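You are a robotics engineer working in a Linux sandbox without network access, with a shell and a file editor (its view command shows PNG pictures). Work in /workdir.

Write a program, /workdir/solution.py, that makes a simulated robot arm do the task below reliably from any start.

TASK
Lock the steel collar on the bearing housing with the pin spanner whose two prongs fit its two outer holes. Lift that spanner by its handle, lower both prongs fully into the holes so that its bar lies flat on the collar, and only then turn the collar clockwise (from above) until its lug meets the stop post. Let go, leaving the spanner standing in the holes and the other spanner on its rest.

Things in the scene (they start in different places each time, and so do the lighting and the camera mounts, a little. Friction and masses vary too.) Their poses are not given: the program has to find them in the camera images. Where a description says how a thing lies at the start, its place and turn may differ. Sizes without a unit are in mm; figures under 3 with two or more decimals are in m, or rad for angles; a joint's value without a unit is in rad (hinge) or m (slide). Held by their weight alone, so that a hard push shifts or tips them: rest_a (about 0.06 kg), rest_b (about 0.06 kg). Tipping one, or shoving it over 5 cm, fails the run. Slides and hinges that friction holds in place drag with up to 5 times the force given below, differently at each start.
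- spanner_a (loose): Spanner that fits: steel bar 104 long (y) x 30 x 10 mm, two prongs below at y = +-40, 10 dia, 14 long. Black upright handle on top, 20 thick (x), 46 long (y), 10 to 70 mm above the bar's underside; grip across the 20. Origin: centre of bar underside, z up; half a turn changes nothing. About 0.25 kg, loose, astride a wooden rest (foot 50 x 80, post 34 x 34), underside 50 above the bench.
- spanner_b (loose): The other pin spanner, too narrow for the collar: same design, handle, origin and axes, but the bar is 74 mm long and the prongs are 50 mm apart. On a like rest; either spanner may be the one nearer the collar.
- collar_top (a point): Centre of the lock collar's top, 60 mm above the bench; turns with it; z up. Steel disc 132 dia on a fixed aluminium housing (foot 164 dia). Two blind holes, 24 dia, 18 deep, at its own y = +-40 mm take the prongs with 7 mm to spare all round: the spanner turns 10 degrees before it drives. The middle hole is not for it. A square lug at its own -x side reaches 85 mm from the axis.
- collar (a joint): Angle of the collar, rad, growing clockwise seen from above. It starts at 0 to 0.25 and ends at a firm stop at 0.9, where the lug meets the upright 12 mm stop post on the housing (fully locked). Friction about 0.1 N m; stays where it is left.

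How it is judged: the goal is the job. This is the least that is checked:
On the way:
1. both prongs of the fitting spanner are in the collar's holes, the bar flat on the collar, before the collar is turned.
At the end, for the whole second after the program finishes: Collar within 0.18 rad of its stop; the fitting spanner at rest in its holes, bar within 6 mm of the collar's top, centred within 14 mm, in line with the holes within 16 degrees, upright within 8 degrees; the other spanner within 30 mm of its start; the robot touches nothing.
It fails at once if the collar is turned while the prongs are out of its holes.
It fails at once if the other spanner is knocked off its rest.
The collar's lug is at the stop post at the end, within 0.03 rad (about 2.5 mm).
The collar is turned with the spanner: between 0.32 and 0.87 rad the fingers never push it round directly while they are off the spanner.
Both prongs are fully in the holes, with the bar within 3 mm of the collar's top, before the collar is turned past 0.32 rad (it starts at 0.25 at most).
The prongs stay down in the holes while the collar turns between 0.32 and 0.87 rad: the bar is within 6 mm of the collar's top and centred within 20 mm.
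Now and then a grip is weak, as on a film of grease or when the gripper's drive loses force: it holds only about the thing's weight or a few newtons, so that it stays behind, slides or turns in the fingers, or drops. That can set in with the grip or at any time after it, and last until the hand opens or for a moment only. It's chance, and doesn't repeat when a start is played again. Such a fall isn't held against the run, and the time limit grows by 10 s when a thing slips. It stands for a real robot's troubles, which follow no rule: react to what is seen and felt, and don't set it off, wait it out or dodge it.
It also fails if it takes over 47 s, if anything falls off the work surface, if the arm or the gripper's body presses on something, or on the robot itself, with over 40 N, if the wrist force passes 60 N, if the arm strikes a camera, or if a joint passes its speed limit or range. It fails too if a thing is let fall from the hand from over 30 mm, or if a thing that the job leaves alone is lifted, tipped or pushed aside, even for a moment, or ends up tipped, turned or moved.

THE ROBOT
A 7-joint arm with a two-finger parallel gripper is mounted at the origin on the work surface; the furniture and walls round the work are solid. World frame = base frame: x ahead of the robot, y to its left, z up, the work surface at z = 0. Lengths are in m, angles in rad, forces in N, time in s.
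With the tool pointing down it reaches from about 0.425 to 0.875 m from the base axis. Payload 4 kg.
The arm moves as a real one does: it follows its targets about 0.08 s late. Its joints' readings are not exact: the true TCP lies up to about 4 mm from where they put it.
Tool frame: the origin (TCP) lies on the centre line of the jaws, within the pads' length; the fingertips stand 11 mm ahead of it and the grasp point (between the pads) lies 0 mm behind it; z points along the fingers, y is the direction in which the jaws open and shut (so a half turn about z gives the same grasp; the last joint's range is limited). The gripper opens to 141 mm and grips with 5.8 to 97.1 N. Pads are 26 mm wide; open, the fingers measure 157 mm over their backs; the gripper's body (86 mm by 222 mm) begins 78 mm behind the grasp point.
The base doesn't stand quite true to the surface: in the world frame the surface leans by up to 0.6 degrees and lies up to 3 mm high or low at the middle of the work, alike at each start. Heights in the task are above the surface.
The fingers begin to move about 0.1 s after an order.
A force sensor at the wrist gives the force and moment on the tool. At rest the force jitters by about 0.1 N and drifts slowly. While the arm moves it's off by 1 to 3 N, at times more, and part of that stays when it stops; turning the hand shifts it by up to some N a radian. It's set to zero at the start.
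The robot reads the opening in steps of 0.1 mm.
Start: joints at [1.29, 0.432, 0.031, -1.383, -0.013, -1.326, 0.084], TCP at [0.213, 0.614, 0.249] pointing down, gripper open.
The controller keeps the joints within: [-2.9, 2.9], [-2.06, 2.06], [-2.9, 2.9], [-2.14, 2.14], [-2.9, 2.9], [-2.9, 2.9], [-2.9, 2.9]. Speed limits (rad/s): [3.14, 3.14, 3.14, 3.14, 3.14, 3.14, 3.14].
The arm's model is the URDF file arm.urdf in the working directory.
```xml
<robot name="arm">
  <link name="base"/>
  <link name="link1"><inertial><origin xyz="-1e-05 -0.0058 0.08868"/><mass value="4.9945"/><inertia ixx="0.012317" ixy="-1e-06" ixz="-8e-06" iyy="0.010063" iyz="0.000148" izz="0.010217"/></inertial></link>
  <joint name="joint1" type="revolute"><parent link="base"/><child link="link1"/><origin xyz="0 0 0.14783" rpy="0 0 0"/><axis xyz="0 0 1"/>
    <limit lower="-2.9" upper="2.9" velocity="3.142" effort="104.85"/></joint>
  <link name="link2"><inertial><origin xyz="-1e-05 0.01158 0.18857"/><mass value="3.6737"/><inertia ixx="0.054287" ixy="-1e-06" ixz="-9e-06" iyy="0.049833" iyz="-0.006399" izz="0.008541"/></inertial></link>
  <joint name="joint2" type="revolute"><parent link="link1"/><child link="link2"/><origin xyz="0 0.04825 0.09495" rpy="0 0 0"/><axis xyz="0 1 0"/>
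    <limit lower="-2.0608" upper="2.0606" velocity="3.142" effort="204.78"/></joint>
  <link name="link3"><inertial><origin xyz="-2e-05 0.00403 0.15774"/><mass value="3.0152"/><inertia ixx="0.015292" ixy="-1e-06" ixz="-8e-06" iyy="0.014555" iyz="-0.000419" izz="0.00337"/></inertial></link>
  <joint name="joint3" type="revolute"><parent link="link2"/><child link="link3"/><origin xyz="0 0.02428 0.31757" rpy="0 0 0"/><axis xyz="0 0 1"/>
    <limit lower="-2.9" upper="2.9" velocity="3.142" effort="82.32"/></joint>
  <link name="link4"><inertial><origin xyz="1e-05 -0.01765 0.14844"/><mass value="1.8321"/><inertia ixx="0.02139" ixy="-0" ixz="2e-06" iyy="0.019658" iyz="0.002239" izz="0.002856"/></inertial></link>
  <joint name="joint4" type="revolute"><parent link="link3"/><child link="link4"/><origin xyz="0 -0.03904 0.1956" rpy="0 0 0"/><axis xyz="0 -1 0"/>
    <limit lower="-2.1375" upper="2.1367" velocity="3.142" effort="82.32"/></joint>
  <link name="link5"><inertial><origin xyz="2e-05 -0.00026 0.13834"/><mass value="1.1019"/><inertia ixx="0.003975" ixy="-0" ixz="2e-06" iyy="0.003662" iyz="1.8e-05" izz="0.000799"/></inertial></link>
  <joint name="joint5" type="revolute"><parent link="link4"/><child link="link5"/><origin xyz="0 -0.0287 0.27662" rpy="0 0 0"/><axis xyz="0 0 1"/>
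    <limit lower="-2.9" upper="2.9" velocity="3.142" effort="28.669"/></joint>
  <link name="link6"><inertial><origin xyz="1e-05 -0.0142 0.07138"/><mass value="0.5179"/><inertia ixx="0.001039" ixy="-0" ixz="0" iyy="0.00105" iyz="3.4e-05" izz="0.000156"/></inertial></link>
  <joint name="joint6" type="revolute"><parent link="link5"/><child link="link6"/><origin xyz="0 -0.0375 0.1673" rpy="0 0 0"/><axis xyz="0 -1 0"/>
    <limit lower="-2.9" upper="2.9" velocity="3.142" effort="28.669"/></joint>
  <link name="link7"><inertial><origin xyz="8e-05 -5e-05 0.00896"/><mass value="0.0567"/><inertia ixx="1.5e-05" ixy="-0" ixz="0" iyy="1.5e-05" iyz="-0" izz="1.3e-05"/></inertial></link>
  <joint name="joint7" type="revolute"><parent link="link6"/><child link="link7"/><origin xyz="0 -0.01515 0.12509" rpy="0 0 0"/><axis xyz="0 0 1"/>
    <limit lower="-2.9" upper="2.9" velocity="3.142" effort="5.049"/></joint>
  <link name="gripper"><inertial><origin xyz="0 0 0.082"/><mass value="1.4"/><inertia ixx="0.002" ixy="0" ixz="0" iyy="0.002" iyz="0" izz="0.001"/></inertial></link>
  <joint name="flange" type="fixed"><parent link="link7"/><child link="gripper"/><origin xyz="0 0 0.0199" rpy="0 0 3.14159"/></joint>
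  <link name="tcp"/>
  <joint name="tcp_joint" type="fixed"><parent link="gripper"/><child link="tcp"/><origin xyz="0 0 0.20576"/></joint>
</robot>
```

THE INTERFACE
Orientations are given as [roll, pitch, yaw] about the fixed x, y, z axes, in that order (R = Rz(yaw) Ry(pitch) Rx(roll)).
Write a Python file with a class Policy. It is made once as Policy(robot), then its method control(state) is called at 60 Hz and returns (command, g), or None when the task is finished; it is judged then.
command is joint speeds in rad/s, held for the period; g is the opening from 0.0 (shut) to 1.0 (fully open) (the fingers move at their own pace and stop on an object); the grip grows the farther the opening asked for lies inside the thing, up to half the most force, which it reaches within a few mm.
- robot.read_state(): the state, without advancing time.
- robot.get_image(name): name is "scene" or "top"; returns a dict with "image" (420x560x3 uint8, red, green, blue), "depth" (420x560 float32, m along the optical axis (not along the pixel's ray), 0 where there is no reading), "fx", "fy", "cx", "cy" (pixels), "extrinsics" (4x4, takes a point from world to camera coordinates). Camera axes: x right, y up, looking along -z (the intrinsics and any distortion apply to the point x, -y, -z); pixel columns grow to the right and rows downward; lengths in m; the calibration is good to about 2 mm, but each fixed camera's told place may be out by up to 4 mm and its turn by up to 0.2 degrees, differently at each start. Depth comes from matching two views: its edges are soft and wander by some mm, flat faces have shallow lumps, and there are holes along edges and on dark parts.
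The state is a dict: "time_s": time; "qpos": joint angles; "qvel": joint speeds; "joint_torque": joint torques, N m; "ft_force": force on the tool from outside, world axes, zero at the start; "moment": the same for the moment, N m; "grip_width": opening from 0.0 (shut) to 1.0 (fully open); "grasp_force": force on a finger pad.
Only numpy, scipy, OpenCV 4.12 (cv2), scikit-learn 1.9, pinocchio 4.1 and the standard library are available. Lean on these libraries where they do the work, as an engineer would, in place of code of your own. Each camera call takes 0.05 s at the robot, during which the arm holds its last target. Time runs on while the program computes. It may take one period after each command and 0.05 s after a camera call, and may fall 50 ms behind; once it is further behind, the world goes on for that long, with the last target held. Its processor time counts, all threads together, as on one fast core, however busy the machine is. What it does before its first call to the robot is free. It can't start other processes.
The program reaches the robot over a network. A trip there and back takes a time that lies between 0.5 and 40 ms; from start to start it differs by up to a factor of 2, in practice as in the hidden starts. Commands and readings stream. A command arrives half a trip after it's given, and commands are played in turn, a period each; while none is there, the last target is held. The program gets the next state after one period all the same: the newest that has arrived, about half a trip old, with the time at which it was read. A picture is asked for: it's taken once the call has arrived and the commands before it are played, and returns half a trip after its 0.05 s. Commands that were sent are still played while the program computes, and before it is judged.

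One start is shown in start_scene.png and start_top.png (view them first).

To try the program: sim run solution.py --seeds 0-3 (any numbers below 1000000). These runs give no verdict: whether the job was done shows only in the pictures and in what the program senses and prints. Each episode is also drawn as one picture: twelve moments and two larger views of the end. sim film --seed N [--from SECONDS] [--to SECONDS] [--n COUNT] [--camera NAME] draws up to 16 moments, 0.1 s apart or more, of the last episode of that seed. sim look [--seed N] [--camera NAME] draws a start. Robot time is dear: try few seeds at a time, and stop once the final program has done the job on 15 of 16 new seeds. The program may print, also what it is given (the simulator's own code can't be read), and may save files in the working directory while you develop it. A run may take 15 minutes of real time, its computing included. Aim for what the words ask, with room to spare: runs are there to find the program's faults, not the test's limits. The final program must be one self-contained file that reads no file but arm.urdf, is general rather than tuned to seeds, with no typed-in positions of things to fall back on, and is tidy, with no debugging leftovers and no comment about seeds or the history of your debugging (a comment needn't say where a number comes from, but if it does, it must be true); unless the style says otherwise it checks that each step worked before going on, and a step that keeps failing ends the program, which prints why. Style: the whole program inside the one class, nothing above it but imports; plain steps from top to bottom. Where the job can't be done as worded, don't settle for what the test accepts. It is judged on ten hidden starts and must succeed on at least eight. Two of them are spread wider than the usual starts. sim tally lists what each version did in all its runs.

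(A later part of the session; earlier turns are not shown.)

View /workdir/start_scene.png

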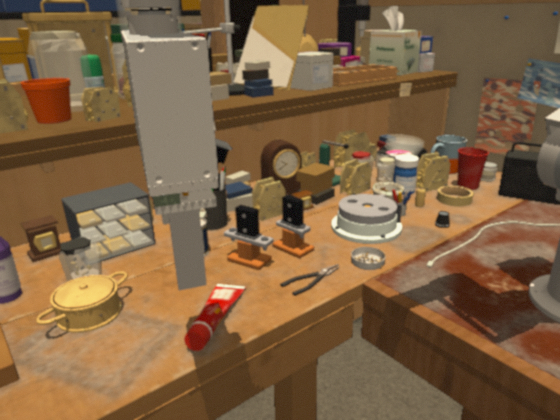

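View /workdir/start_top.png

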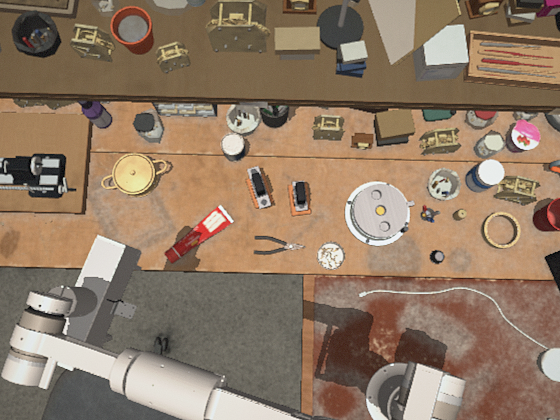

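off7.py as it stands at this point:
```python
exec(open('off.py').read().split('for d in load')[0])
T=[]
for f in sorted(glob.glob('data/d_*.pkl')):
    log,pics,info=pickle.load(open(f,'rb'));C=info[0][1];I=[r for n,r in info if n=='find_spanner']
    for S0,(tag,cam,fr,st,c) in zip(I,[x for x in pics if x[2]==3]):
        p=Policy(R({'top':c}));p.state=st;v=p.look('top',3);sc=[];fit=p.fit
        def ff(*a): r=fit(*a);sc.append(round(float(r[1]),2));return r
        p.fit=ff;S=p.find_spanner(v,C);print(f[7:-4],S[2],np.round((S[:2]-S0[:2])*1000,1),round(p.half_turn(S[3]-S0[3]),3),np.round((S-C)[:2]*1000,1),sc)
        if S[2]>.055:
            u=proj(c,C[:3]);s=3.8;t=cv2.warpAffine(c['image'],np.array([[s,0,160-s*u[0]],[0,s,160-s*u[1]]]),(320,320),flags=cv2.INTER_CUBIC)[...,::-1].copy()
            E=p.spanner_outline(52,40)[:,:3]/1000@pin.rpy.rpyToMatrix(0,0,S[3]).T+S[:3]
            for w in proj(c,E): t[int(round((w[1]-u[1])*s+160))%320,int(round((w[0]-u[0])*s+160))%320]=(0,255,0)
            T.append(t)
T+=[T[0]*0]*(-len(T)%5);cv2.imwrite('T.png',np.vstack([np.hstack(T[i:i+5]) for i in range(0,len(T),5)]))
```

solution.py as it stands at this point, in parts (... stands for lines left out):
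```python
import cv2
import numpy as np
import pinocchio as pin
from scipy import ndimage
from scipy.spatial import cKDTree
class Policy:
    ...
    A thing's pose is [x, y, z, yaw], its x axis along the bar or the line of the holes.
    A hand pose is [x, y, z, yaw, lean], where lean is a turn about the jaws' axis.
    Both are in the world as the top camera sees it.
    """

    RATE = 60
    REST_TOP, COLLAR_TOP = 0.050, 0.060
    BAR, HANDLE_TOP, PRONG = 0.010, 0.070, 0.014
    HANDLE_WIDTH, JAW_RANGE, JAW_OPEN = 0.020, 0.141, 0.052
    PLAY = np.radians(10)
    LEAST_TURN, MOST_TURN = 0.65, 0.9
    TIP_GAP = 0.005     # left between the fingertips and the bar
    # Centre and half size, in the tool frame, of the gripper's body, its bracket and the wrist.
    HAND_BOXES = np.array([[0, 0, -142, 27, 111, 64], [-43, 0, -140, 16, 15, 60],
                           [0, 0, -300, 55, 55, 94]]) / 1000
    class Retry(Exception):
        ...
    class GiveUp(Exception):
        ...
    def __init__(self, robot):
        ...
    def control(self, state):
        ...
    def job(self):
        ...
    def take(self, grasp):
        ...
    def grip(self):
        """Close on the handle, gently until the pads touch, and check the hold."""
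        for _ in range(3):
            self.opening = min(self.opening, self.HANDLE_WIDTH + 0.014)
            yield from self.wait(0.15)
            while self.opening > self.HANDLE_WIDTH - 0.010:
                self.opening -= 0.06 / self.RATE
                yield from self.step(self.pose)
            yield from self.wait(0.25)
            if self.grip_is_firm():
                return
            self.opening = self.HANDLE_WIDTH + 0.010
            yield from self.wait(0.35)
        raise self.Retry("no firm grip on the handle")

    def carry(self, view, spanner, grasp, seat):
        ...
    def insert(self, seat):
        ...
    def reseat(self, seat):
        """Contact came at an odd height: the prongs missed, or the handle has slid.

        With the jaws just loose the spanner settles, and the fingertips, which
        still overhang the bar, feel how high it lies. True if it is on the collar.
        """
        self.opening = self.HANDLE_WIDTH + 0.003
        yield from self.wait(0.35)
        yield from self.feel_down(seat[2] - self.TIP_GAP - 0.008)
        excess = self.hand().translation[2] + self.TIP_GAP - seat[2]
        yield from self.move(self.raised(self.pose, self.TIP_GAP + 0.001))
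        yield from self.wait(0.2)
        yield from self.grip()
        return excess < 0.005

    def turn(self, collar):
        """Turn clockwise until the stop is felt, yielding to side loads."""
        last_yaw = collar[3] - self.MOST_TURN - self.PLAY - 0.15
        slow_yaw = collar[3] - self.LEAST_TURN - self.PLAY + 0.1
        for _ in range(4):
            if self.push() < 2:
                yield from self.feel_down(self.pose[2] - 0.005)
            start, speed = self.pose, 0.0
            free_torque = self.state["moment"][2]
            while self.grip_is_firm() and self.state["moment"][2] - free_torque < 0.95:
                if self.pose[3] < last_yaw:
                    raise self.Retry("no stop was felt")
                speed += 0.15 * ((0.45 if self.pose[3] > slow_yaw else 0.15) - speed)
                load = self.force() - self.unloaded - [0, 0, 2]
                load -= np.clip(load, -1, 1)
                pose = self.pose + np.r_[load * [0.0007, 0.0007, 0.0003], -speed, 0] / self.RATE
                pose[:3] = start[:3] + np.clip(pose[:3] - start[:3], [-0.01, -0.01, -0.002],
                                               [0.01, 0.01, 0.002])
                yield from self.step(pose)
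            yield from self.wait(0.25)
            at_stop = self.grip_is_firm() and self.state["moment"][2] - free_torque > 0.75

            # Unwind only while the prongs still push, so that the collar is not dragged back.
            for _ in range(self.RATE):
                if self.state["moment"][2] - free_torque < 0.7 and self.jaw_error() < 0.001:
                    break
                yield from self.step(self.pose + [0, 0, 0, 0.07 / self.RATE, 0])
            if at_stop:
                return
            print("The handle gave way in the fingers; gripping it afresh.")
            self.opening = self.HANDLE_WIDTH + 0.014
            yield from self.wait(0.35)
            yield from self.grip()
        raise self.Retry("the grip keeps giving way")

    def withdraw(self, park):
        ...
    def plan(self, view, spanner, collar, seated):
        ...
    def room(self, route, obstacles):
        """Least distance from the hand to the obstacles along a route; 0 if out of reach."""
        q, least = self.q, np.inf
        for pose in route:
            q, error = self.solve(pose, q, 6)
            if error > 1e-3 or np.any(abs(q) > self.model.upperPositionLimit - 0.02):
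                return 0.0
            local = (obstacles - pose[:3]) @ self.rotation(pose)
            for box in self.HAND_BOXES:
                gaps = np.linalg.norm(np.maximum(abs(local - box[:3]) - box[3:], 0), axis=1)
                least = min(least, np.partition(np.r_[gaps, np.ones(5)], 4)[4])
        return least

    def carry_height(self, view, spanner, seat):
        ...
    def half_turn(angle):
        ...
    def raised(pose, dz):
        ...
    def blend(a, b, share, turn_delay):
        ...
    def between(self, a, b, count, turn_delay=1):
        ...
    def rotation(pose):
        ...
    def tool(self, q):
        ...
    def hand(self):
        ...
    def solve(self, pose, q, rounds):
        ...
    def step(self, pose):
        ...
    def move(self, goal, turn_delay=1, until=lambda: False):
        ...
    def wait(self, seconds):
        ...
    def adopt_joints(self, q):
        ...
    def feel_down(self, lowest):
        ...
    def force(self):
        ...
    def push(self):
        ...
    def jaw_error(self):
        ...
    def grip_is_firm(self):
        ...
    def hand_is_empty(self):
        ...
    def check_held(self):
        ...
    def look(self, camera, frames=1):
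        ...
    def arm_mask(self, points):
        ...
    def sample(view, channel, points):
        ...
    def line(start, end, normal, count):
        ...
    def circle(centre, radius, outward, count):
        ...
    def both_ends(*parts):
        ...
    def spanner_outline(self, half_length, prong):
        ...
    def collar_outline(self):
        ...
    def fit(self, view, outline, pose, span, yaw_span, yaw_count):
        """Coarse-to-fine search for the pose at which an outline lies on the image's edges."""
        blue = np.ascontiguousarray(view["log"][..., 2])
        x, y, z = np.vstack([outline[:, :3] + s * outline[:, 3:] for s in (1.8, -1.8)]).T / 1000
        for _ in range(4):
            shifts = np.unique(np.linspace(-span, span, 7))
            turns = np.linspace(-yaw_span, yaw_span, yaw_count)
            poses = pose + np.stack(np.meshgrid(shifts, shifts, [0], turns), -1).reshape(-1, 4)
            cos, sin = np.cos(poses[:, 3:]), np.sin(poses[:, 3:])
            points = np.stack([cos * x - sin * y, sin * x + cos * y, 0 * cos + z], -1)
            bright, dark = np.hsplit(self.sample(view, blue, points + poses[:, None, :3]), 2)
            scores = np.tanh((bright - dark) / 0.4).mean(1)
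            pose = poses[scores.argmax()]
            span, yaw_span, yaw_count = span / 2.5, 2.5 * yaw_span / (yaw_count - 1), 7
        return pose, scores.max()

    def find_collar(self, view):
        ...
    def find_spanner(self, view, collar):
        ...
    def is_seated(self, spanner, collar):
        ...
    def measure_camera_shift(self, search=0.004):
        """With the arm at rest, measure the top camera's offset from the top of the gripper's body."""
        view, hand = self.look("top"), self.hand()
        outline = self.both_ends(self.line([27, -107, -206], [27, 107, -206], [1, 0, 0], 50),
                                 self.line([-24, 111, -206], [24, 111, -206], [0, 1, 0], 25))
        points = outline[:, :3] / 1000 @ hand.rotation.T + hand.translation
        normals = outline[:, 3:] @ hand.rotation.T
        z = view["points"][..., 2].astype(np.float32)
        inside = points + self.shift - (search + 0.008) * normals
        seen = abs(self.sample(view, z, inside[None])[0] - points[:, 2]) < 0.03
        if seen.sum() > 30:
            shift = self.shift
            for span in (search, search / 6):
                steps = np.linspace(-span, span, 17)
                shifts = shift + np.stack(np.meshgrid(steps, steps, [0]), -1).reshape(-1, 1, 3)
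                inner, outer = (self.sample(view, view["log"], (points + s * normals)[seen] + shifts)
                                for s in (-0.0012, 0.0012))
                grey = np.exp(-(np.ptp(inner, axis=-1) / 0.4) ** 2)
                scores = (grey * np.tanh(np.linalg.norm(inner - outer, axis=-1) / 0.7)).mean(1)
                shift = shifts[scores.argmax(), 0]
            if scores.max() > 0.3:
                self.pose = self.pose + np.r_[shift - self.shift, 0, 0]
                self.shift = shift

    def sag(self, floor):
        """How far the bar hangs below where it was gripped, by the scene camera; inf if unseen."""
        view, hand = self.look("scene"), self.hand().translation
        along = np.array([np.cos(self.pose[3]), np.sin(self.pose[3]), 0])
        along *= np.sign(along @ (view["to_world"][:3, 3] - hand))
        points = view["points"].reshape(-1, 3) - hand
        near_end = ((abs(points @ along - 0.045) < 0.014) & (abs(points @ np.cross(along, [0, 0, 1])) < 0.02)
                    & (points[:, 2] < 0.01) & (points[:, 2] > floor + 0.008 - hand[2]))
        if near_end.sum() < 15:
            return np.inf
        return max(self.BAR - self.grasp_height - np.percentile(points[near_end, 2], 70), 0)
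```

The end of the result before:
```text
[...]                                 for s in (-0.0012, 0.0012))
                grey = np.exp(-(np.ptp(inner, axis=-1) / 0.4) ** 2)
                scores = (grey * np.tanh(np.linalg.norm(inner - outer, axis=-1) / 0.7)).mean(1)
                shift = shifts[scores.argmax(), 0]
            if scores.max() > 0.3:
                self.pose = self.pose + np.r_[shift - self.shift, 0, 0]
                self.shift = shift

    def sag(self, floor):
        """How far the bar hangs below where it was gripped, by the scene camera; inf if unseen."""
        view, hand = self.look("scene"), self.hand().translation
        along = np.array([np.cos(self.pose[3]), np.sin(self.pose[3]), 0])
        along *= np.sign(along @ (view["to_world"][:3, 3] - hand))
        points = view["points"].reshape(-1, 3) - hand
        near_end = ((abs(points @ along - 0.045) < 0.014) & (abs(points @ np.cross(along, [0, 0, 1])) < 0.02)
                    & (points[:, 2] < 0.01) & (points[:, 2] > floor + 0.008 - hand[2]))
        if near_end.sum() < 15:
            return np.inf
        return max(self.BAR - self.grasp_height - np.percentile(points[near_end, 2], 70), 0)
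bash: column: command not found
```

```bash
cd /workdir; python3 - <<'E'
s=open('solution.py').read()
def rep(a,b):
    global s
    assert s.count(a)==1,a
    s=s.replace(a,b)
rep("BAR, HANDLE_TOP, PRONG = 0.010, 0.070, 0.014","BAR, PRONG = 0.010, 0.014")
rep("np.unique(np.linspace(-span, span, 7))","np.linspace(-span, span, 7)")
rep('''        yield from self.wait(0.35)
        yield from self.feel_down(seat[2] - self.TIP_GAP''','''        yield from self.wait(0.35)
        self.unloaded = self.force()
        yield from self.feel_down(seat[2] - self.TIP_GAP''')
rep('''        """With the arm at rest, measure the top camera's offset from the top of the gripper's body."""
''','''        """Measure the top camera's offset by fitting the top face of the gripper's body.

        The last estimate stands if too little of that face can be made out.
        """
''')
rep('''        near_end = ((abs(points @ along - 0.045) < 0.014) & (abs(points @ np.cross(along, [0, 0, 1])) < 0.02)
''','''        across = np.cross(along, [0, 0, 1])
        near_end = ((abs(points @ along - 0.045) < 0.014) & (abs(points @ across) < 0.02)
''')
rep('''        """Least distance from the hand to the obstacles along a route; 0 if out of reach."""''','''        """Least gap from hand to obstacles on a route, bar stray points; 0 if out of reach."""''')
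rep("The handle gave way in the fingers; gripping it afresh.","The grip went weak while turning; gripping afresh.")
open('solution.py','w').write(s)
E
python3 off7.py | cut -c1-60 | paste - - ; sim run solution.py --seeds 100-107
```

```text
-0.0498_1514 0.05 [-0.5  0.1] -0.0 [  6.9 245.8] [0.14, 0.17	-0.0498_1514 0.06 [ 0.  -0.1] 0.003 [-0.3  0. ] [0.16, 0.16,
0.0141_1495 0.05 [-0.   0.5] -0.001 [-64.8 199.5] [0.19, 0.1	0.0141_1495 0.06 [0.5 0.5] 0.022 [ 0.6 -0.6] [0.18, 0.16, 0.
0.0141_1724 0.05 [-0.   0.5] -0.001 [-64.8 199.5] [0.19, 0.1	0.0234_1466 0.05 [-0.   0.2] 0.0 [ 53.8 217.9] [0.68, 0.47, 
0.0234_1466 0.06 [0.  0.3] 0.001 [0.8 0.1] [0.37, 0.53, 0.43	0.0234_1720 0.05 [-0.   0.2] 0.0 [ 53.8 217.9] [0.68, 0.47, 
0.0234_1905 0.05 [-0.   0.2] 0.0 [ 53.8 217.9] [0.68, 0.47, 	0.1103_1498 0.05 [-0.1  0. ] -0.007 [ 66.6 184. ] [0.6, 0.38
0.1103_1498 0.06 [-0.3  0. ] -0.006 [ 0.6 -0.8] [0.15, 0.14,	0.1103_1726 0.05 [-0.1  0. ] -0.007 [ 66.6 184. ] [0.6, 0.38
0.1143_1469 0.05 [-0.2  0.4] -0.003 [-17.2 169.1] [0.17, 0.2	0.1143_1469 0.06 [ 0.1 -0.2] 0.001 [ 0.5 -0.8] [0.45, 0.58, 
0.1143_1722 0.05 [-0.2  0.4] -0.003 [-17.2 169.1] [0.17, 0.2	0.1143_1722 0.06 [-1.7  1.2] 0.001 [-16.8  51.6] [0.44, 0.58
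0.1143_1836 0.05 [-0.2  0.4] -0.003 [-17.2 169.1] [0.17, 0.2	0.1143_1836 0.06 [ 0.1 -0.1] 0.007 [-14.5  49.4] [0.42, 0.58
0.1143_1836 0.06 [-0.2  0.2] -0.006 [-1.4  1. ] [0.44, 0.58,	0.2482_1319 0.05 [ 0.4 -0.5] -0.012 [127.8 281.3] [0.62, 0.4
0.2482_1319 0.06 [-0.4 -0.3] -0.0 [ 0.7 -0.7] [0.14, 0.18, 0	0.2510_1318 0.05 [-0.  -0.1] 0.003 [ 55. 313.] [0.19, 0.18, 
0.2510_1318 0.06 [-0.1  0.1] -0.006 [-0.1  0.1] [0.17, 0.17,	0.2510_1887 0.05 [-0.  -0.1] 0.003 [ 55. 313.] [0.19, 0.18, 
0.2510_1887 0.05 [0. 0.] -0.006 [ 52.  313.1] [0.19, 0.17, 0	0.2510_1887 0.06 [-0.2 -0.1] -0.001 [ 0.7 -0.5] [0.19, 0.17,
0.3382_1321 0.05 [0.  0.2] 0.002 [ 51.6 227.9] [0.17, 0.21, 	0.3382_1321 0.06 [-0.5 -0.3] -0.014 [-1.5  1.1] [0.23, 0.22,
0.3382_1649 0.05 [0.  0.2] 0.002 [ 51.6 227.9] [0.17, 0.21, 	0.4180_1465 0.05 [-0.5  0. ] 0.0 [-48.2 159.1] [0.17, 0.25, 
0.4180_1465 0.06 [0.1 0.1] -0.002 [1.  0.6] [0.18, 0.17, 0.3	0.4180_1669 0.05 [-0.5  0. ] 0.0 [-48.2 159.1] [0.17, 0.25, 
0.4180_1669 0.06 [0.3 0.2] 0.0 [1.8 0.2] [0.13, 0.18, 0.38, 	0.4180_1861 0.05 [-0.5  0. ] 0.0 [-48.2 159.1] [0.17, 0.25, 
0.4180_1861 0.06 [14.6 -8.7] -0.062 [0.4 1.1] [0.18, 0.15, 0	0.4458_1511 0.05 [-0.2 -0.2] 0.0 [ 33.2 187.2] [0.63, 0.45, 
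0.4458_1511 0.06 [-0.  0.] -0.001 [ 1.4 -0.4] [0.39, 0.38, 0	0.5876_1463 0.05 [-0.3 -0.2] -0.006 [ 50.  221.7] [0.19, 0.2
0.5876_1463 0.06 [0.2 0.2] -0.001 [0.1 0.7] [0.2, 0.24, 0.18	
seed 100: ran (21.33 s, 0.3 s of it while the program computed)
  peaks (forces smoothed over 0.04 s; joint_speed as a share of its limit): {'wrist_N': 10.15, 'joint_speed': 0.36}
  printed:
    Locked: the collar turned about 0.65 rad to its stop.
seed 101: ran (25.32 s, 0.69 s of it while the program computed)
  peaks (forces smoothed over 0.04 s; joint_speed as a share of its limit): {'wrist_N': 6.85, 'joint_speed': 0.57}
  printed:
    Locked: the collar turned about 0.81 rad to its stop.
seed 102: ran (27.58 s, 0.39 s of it while the program computed)
  peaks (forces smoothed over 0.04 s; joint_speed as a share of its limit): {'wrist_N': 14.98, 'joint_speed': 0.69}
  printed:
    Locked: the collar turned about 0.85 rad to its stop.
seed 103: ran (22.4 s, 0.21 s of it while the program computed)
  peaks (forces smoothed over 0.04 s; joint_speed as a share of its limit): {'wrist_N': 10.31, 'joint_speed': 0.61}
  printed:
    Locked: the collar turned about 0.89 rad to its stop.
seed 104: ran (22.23 s, 0.23 s of it while the program computed)
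  peaks (forces smoothed over 0.04 s; joint_speed as a share of its limit): {'wrist_N': 8.15, 'joint_speed': 0.35}
  printed:
    Locked: the collar turned about 0.82 rad to its stop.
seed 105: ran (21.13 s, 0.25 s of it while the program computed)
  peaks (forces smoothed over 0.04 s; joint_speed as a share of its limit): {'wrist_N': 7.11, 'joint_speed': 0.45}
  printed:
    Locked: the collar turned about 0.74 rad to its stop.
seed 106: ran (24.89 s, 0.49 s of it while the program computed)
  peaks (forces smoothed over 0.04 s; joint_speed as a share of its limit): {'wrist_N': 15.7, 'joint_speed': 0.58}
  printed:
    Locked: the collar turned about 0.83 rad to its stop.
seed 107: ran (22.03 s, 0.38 s of it while the program computed)
  peaks (forces smoothed over 0.04 s; joint_speed as a share of its limit): {'wrist_N': 8.42, 'joint_speed': 0.34}
  printed:
    Locked: the collar turned about 0.66 rad to its stop.
seed 100 drawn, picture: /workdir/pics/film_40_100.png
seed 101 drawn, picture: /workdir/pics/film_40_101.png
seed 102 drawn, picture: /workdir/pics/film_40_102.png
seed 103 drawn, picture: /workdir/pics/film_40_103.png
seed 104 drawn, picture: /workdir/pics/film_40_104.png
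seed 105 drawn, picture: /workdir/pics/film_40_105.png
seed 106 drawn, picture: /workdir/pics/film_40_106.png
seed 107 drawn, picture: /workdir/pics/film_40_107.png
8 run
```

```bash
cd /workdir; cat > ends.py <<'E'
import cv2,sys,glob,numpy as np
T=[]
for s in sys.argv[1:]:
    im=cv2.imread(sorted(glob.glob('pics/film_*_%s.png'%s))[-1])
    a=cv2.resize(im[825:985,170:490],None,fx=2,fy=2,interpolation=cv2.INTER_CUBIC);b=cv2.resize(im[835:995,790:1040],None,fx=2,fy=2,interpolation=cv2.INTER_CUBIC)[:,:]
    t=np.hstack([a[:,60:600],b[:,60:]]);cv2.putText(t,s,(5,25),0,.8,(255,255,255),2);T.append(t)
cv2.imwrite('T.png',np.vstack([np.hstack(T[i:i+2]) for i in range(0,len(T),2)]))
E
python3 ends.py $(seq 100 107); sim film --seed 102 --from 3 --to 21 --n 16
```

View /workdir/T.png

View /workdir/pics/film_40_102.png

```text
picture: /workdir/pics/part_1_102.png
```

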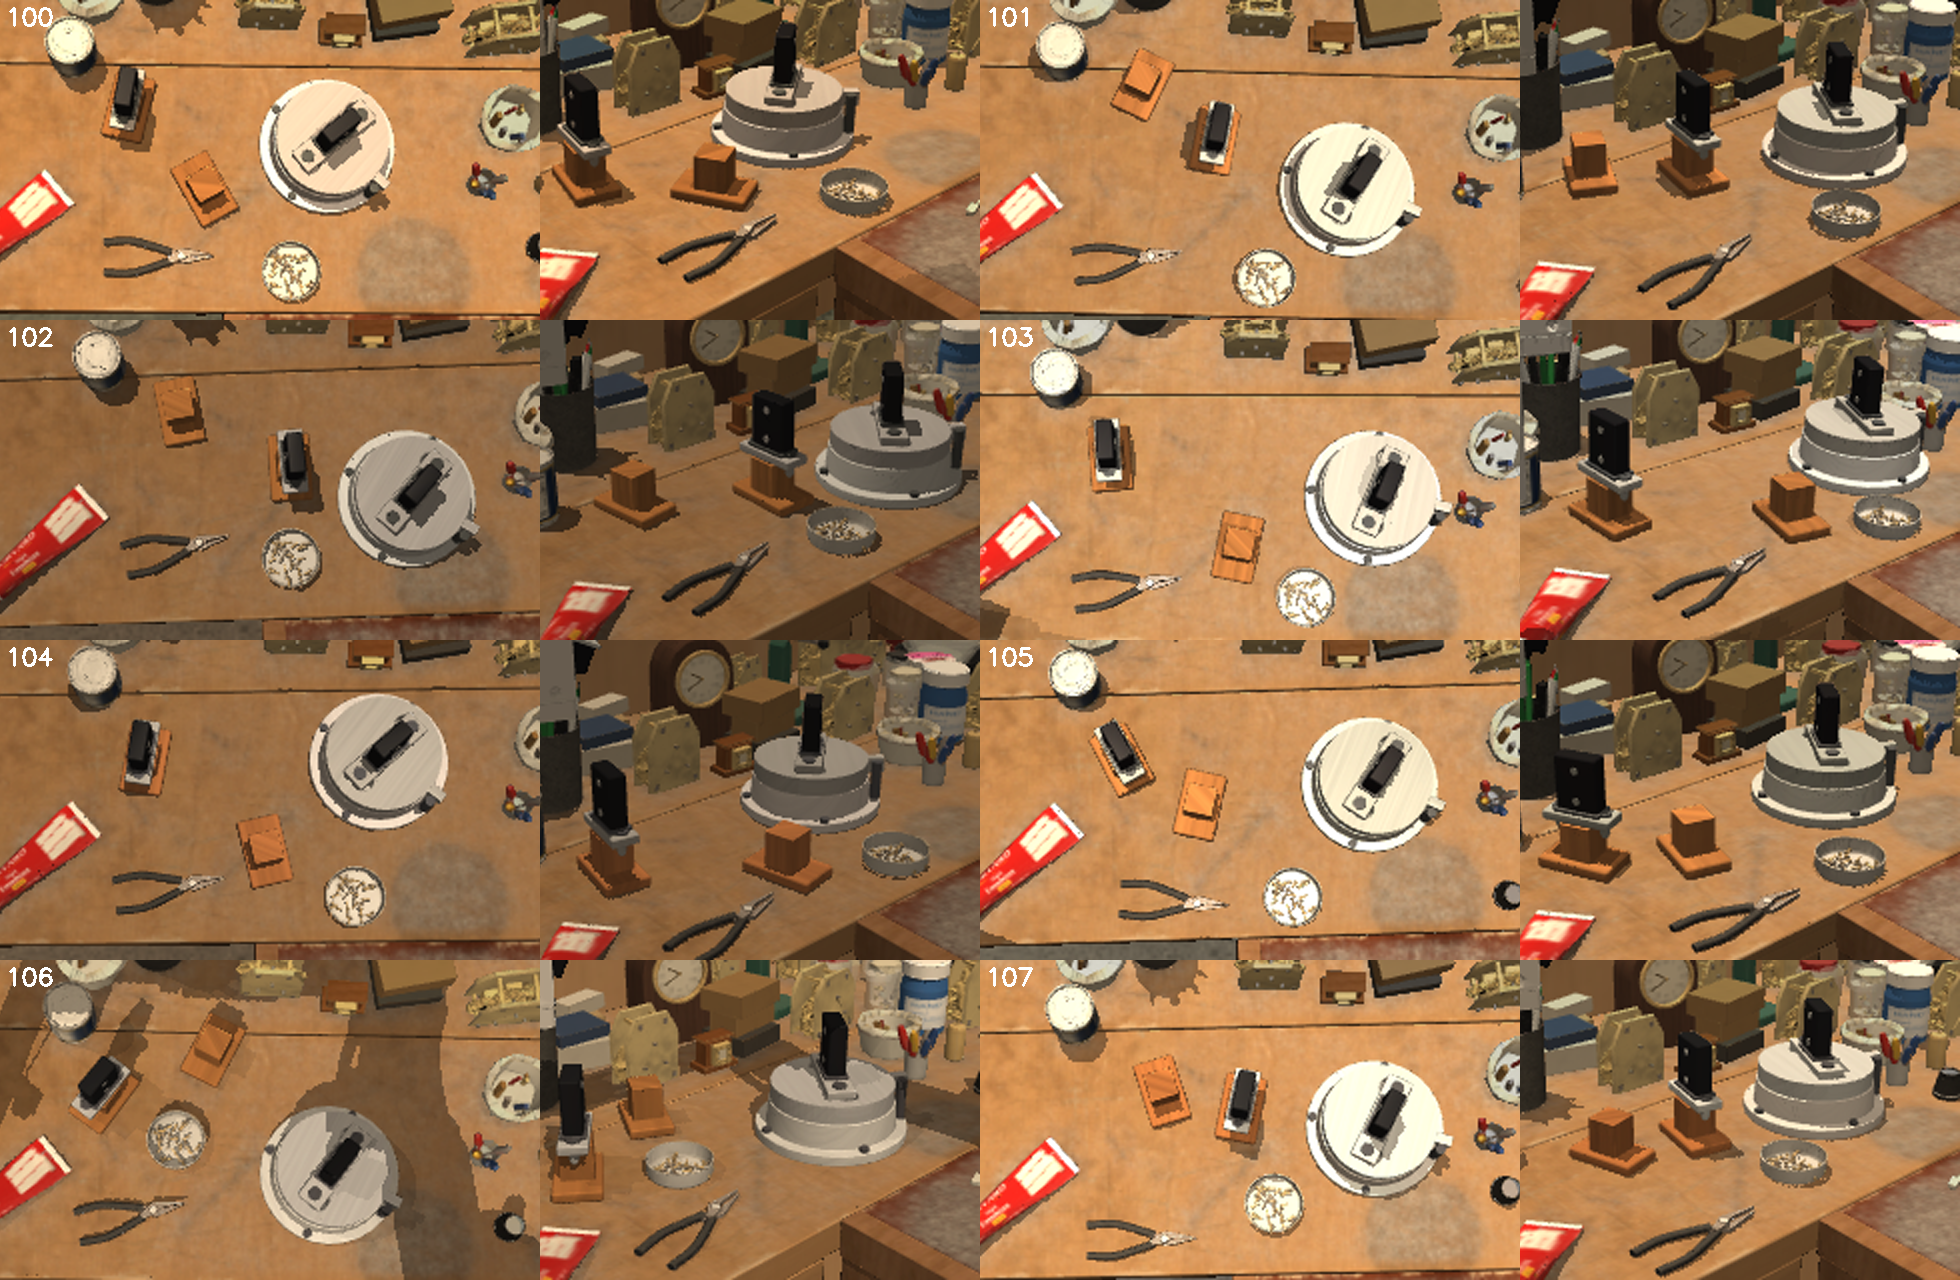

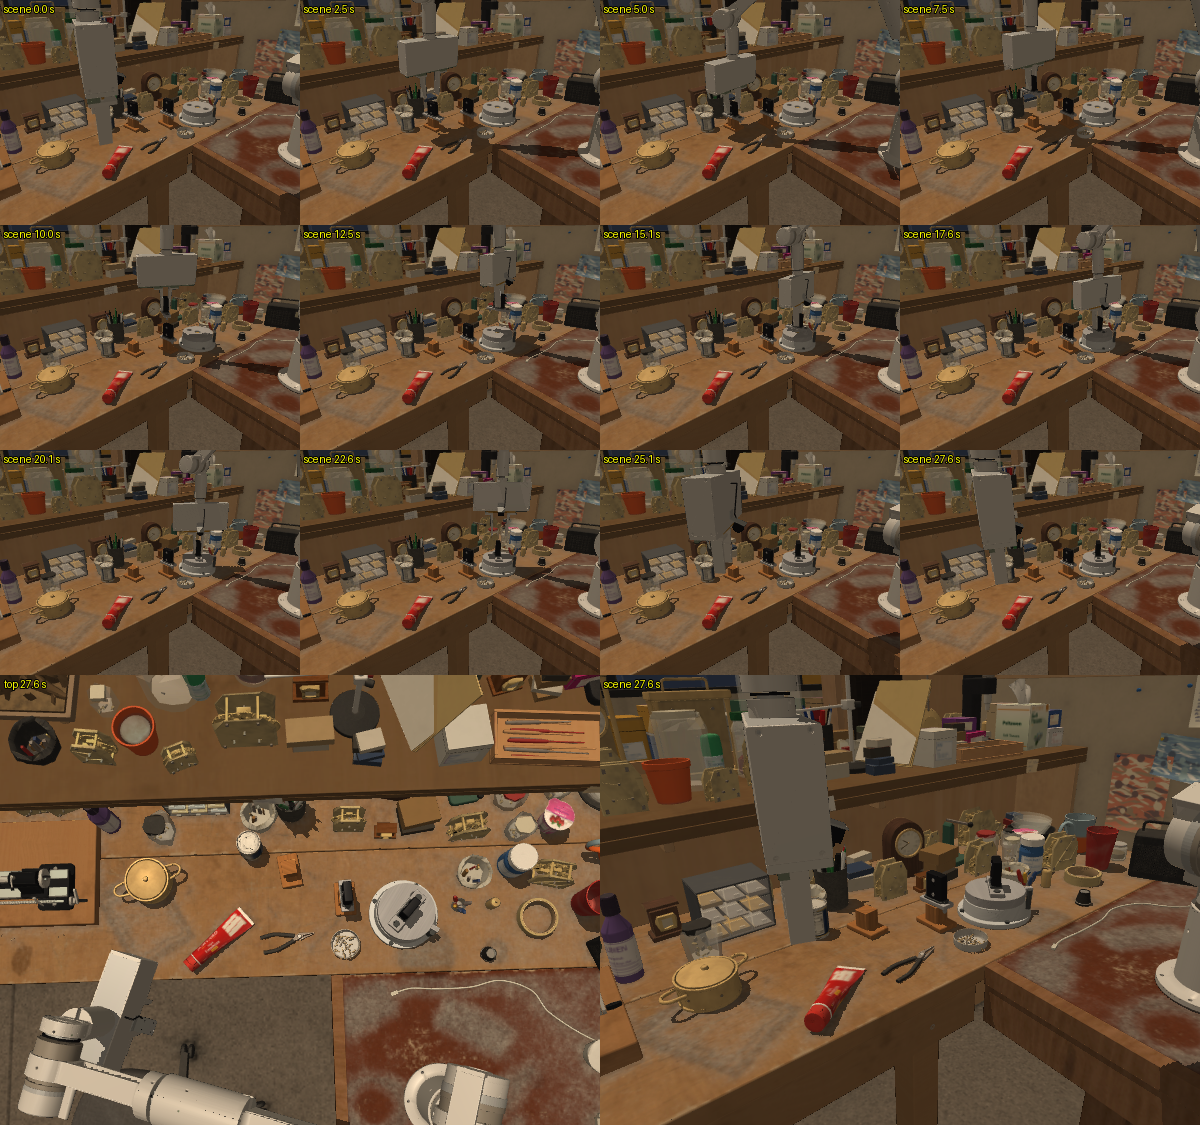

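```bash
cd /workdir; sim run solution.py --seeds 108-115 | grep -v drawn; python3 ends.py $(seq 108 115)
```

View /workdir/T.png

```text
seed 108: ran (21.52 s, 0.28 s of it while the program computed)
  peaks (forces smoothed over 0.04 s; joint_speed as a share of its limit): {'wrist_N': 9.37, 'joint_speed': 0.35}
  printed:
    Locked: the collar turned about 0.74 rad to its stop.
seed 109: ran (22.86 s, 0.21 s of it while the program computed)
  peaks (forces smoothed over 0.04 s; joint_speed as a share of its limit): {'wrist_N': 10.66, 'joint_speed': 0.35}
  printed:
    Locked: the collar turned about 0.87 rad to its stop.
seed 110: ran (21.32 s, 0.23 s of it while the program computed)
  peaks (forces smoothed over 0.04 s; joint_speed as a share of its limit): {'wrist_N': 8.77, 'joint_speed': 0.33}
  printed:
    Locked: the collar turned about 0.68 rad to its stop.
seed 111: ran (21.38 s, 0.15 s of it while the program computed)
  peaks (forces smoothed over 0.04 s; joint_speed as a share of its limit): {'wrist_N': 10.36, 'joint_speed': 0.34}
  printed:
    Locked: the collar turned about 0.78 rad to its stop.
seed 112: ran (22.27 s, 0.29 s of it while the program computed)
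  peaks (forces smoothed over 0.04 s; joint_speed as a share of its limit): {'wrist_N': 11.49, 'joint_speed': 0.36}
  printed:
    Locked: the collar turned about 0.82 rad to its stop.
seed 113: ran (2.67 s, 1.12 s of it while the program computed)
  peaks (forces smoothed over 0.04 s; joint_speed as a share of its limit): {'wrist_N': 0.19, 'joint_speed': 0.0}
  printed:
    Giving up: no way to hold the spanner is both in reach and clear of the scenery
seed 114: ran (21.44 s, 0.31 s of it while the program computed)
  peaks (forces smoothed over 0.04 s; joint_speed as a share of its limit): {'wrist_N': 10.3, 'joint_speed': 0.58}
  printed:
    Locked: the collar turned about 0.69 rad to its stop.
seed 115: ran (21.58 s, 0.33 s of it while the program computed)
  peaks (forces smoothed over 0.04 s; joint_speed as a share of its limit): {'wrist_N': 10.07, 'joint_speed': 0.41}
  printed:
    Locked: the collar turned about 0.81 rad to its stop.
8 run
Traceback (most recent call last):
  File "/workdir/ends.py", line 4, in <module>
    im=cv2.imread(sorted(glob.glob('pics/film_*_%s.png'%s))[-1])
                  ~~~~~~~~~~~~~~~~~~~~~~~~~~~~~~~~~~~~~~~~~^^^^
IndexError: list index out of range
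```

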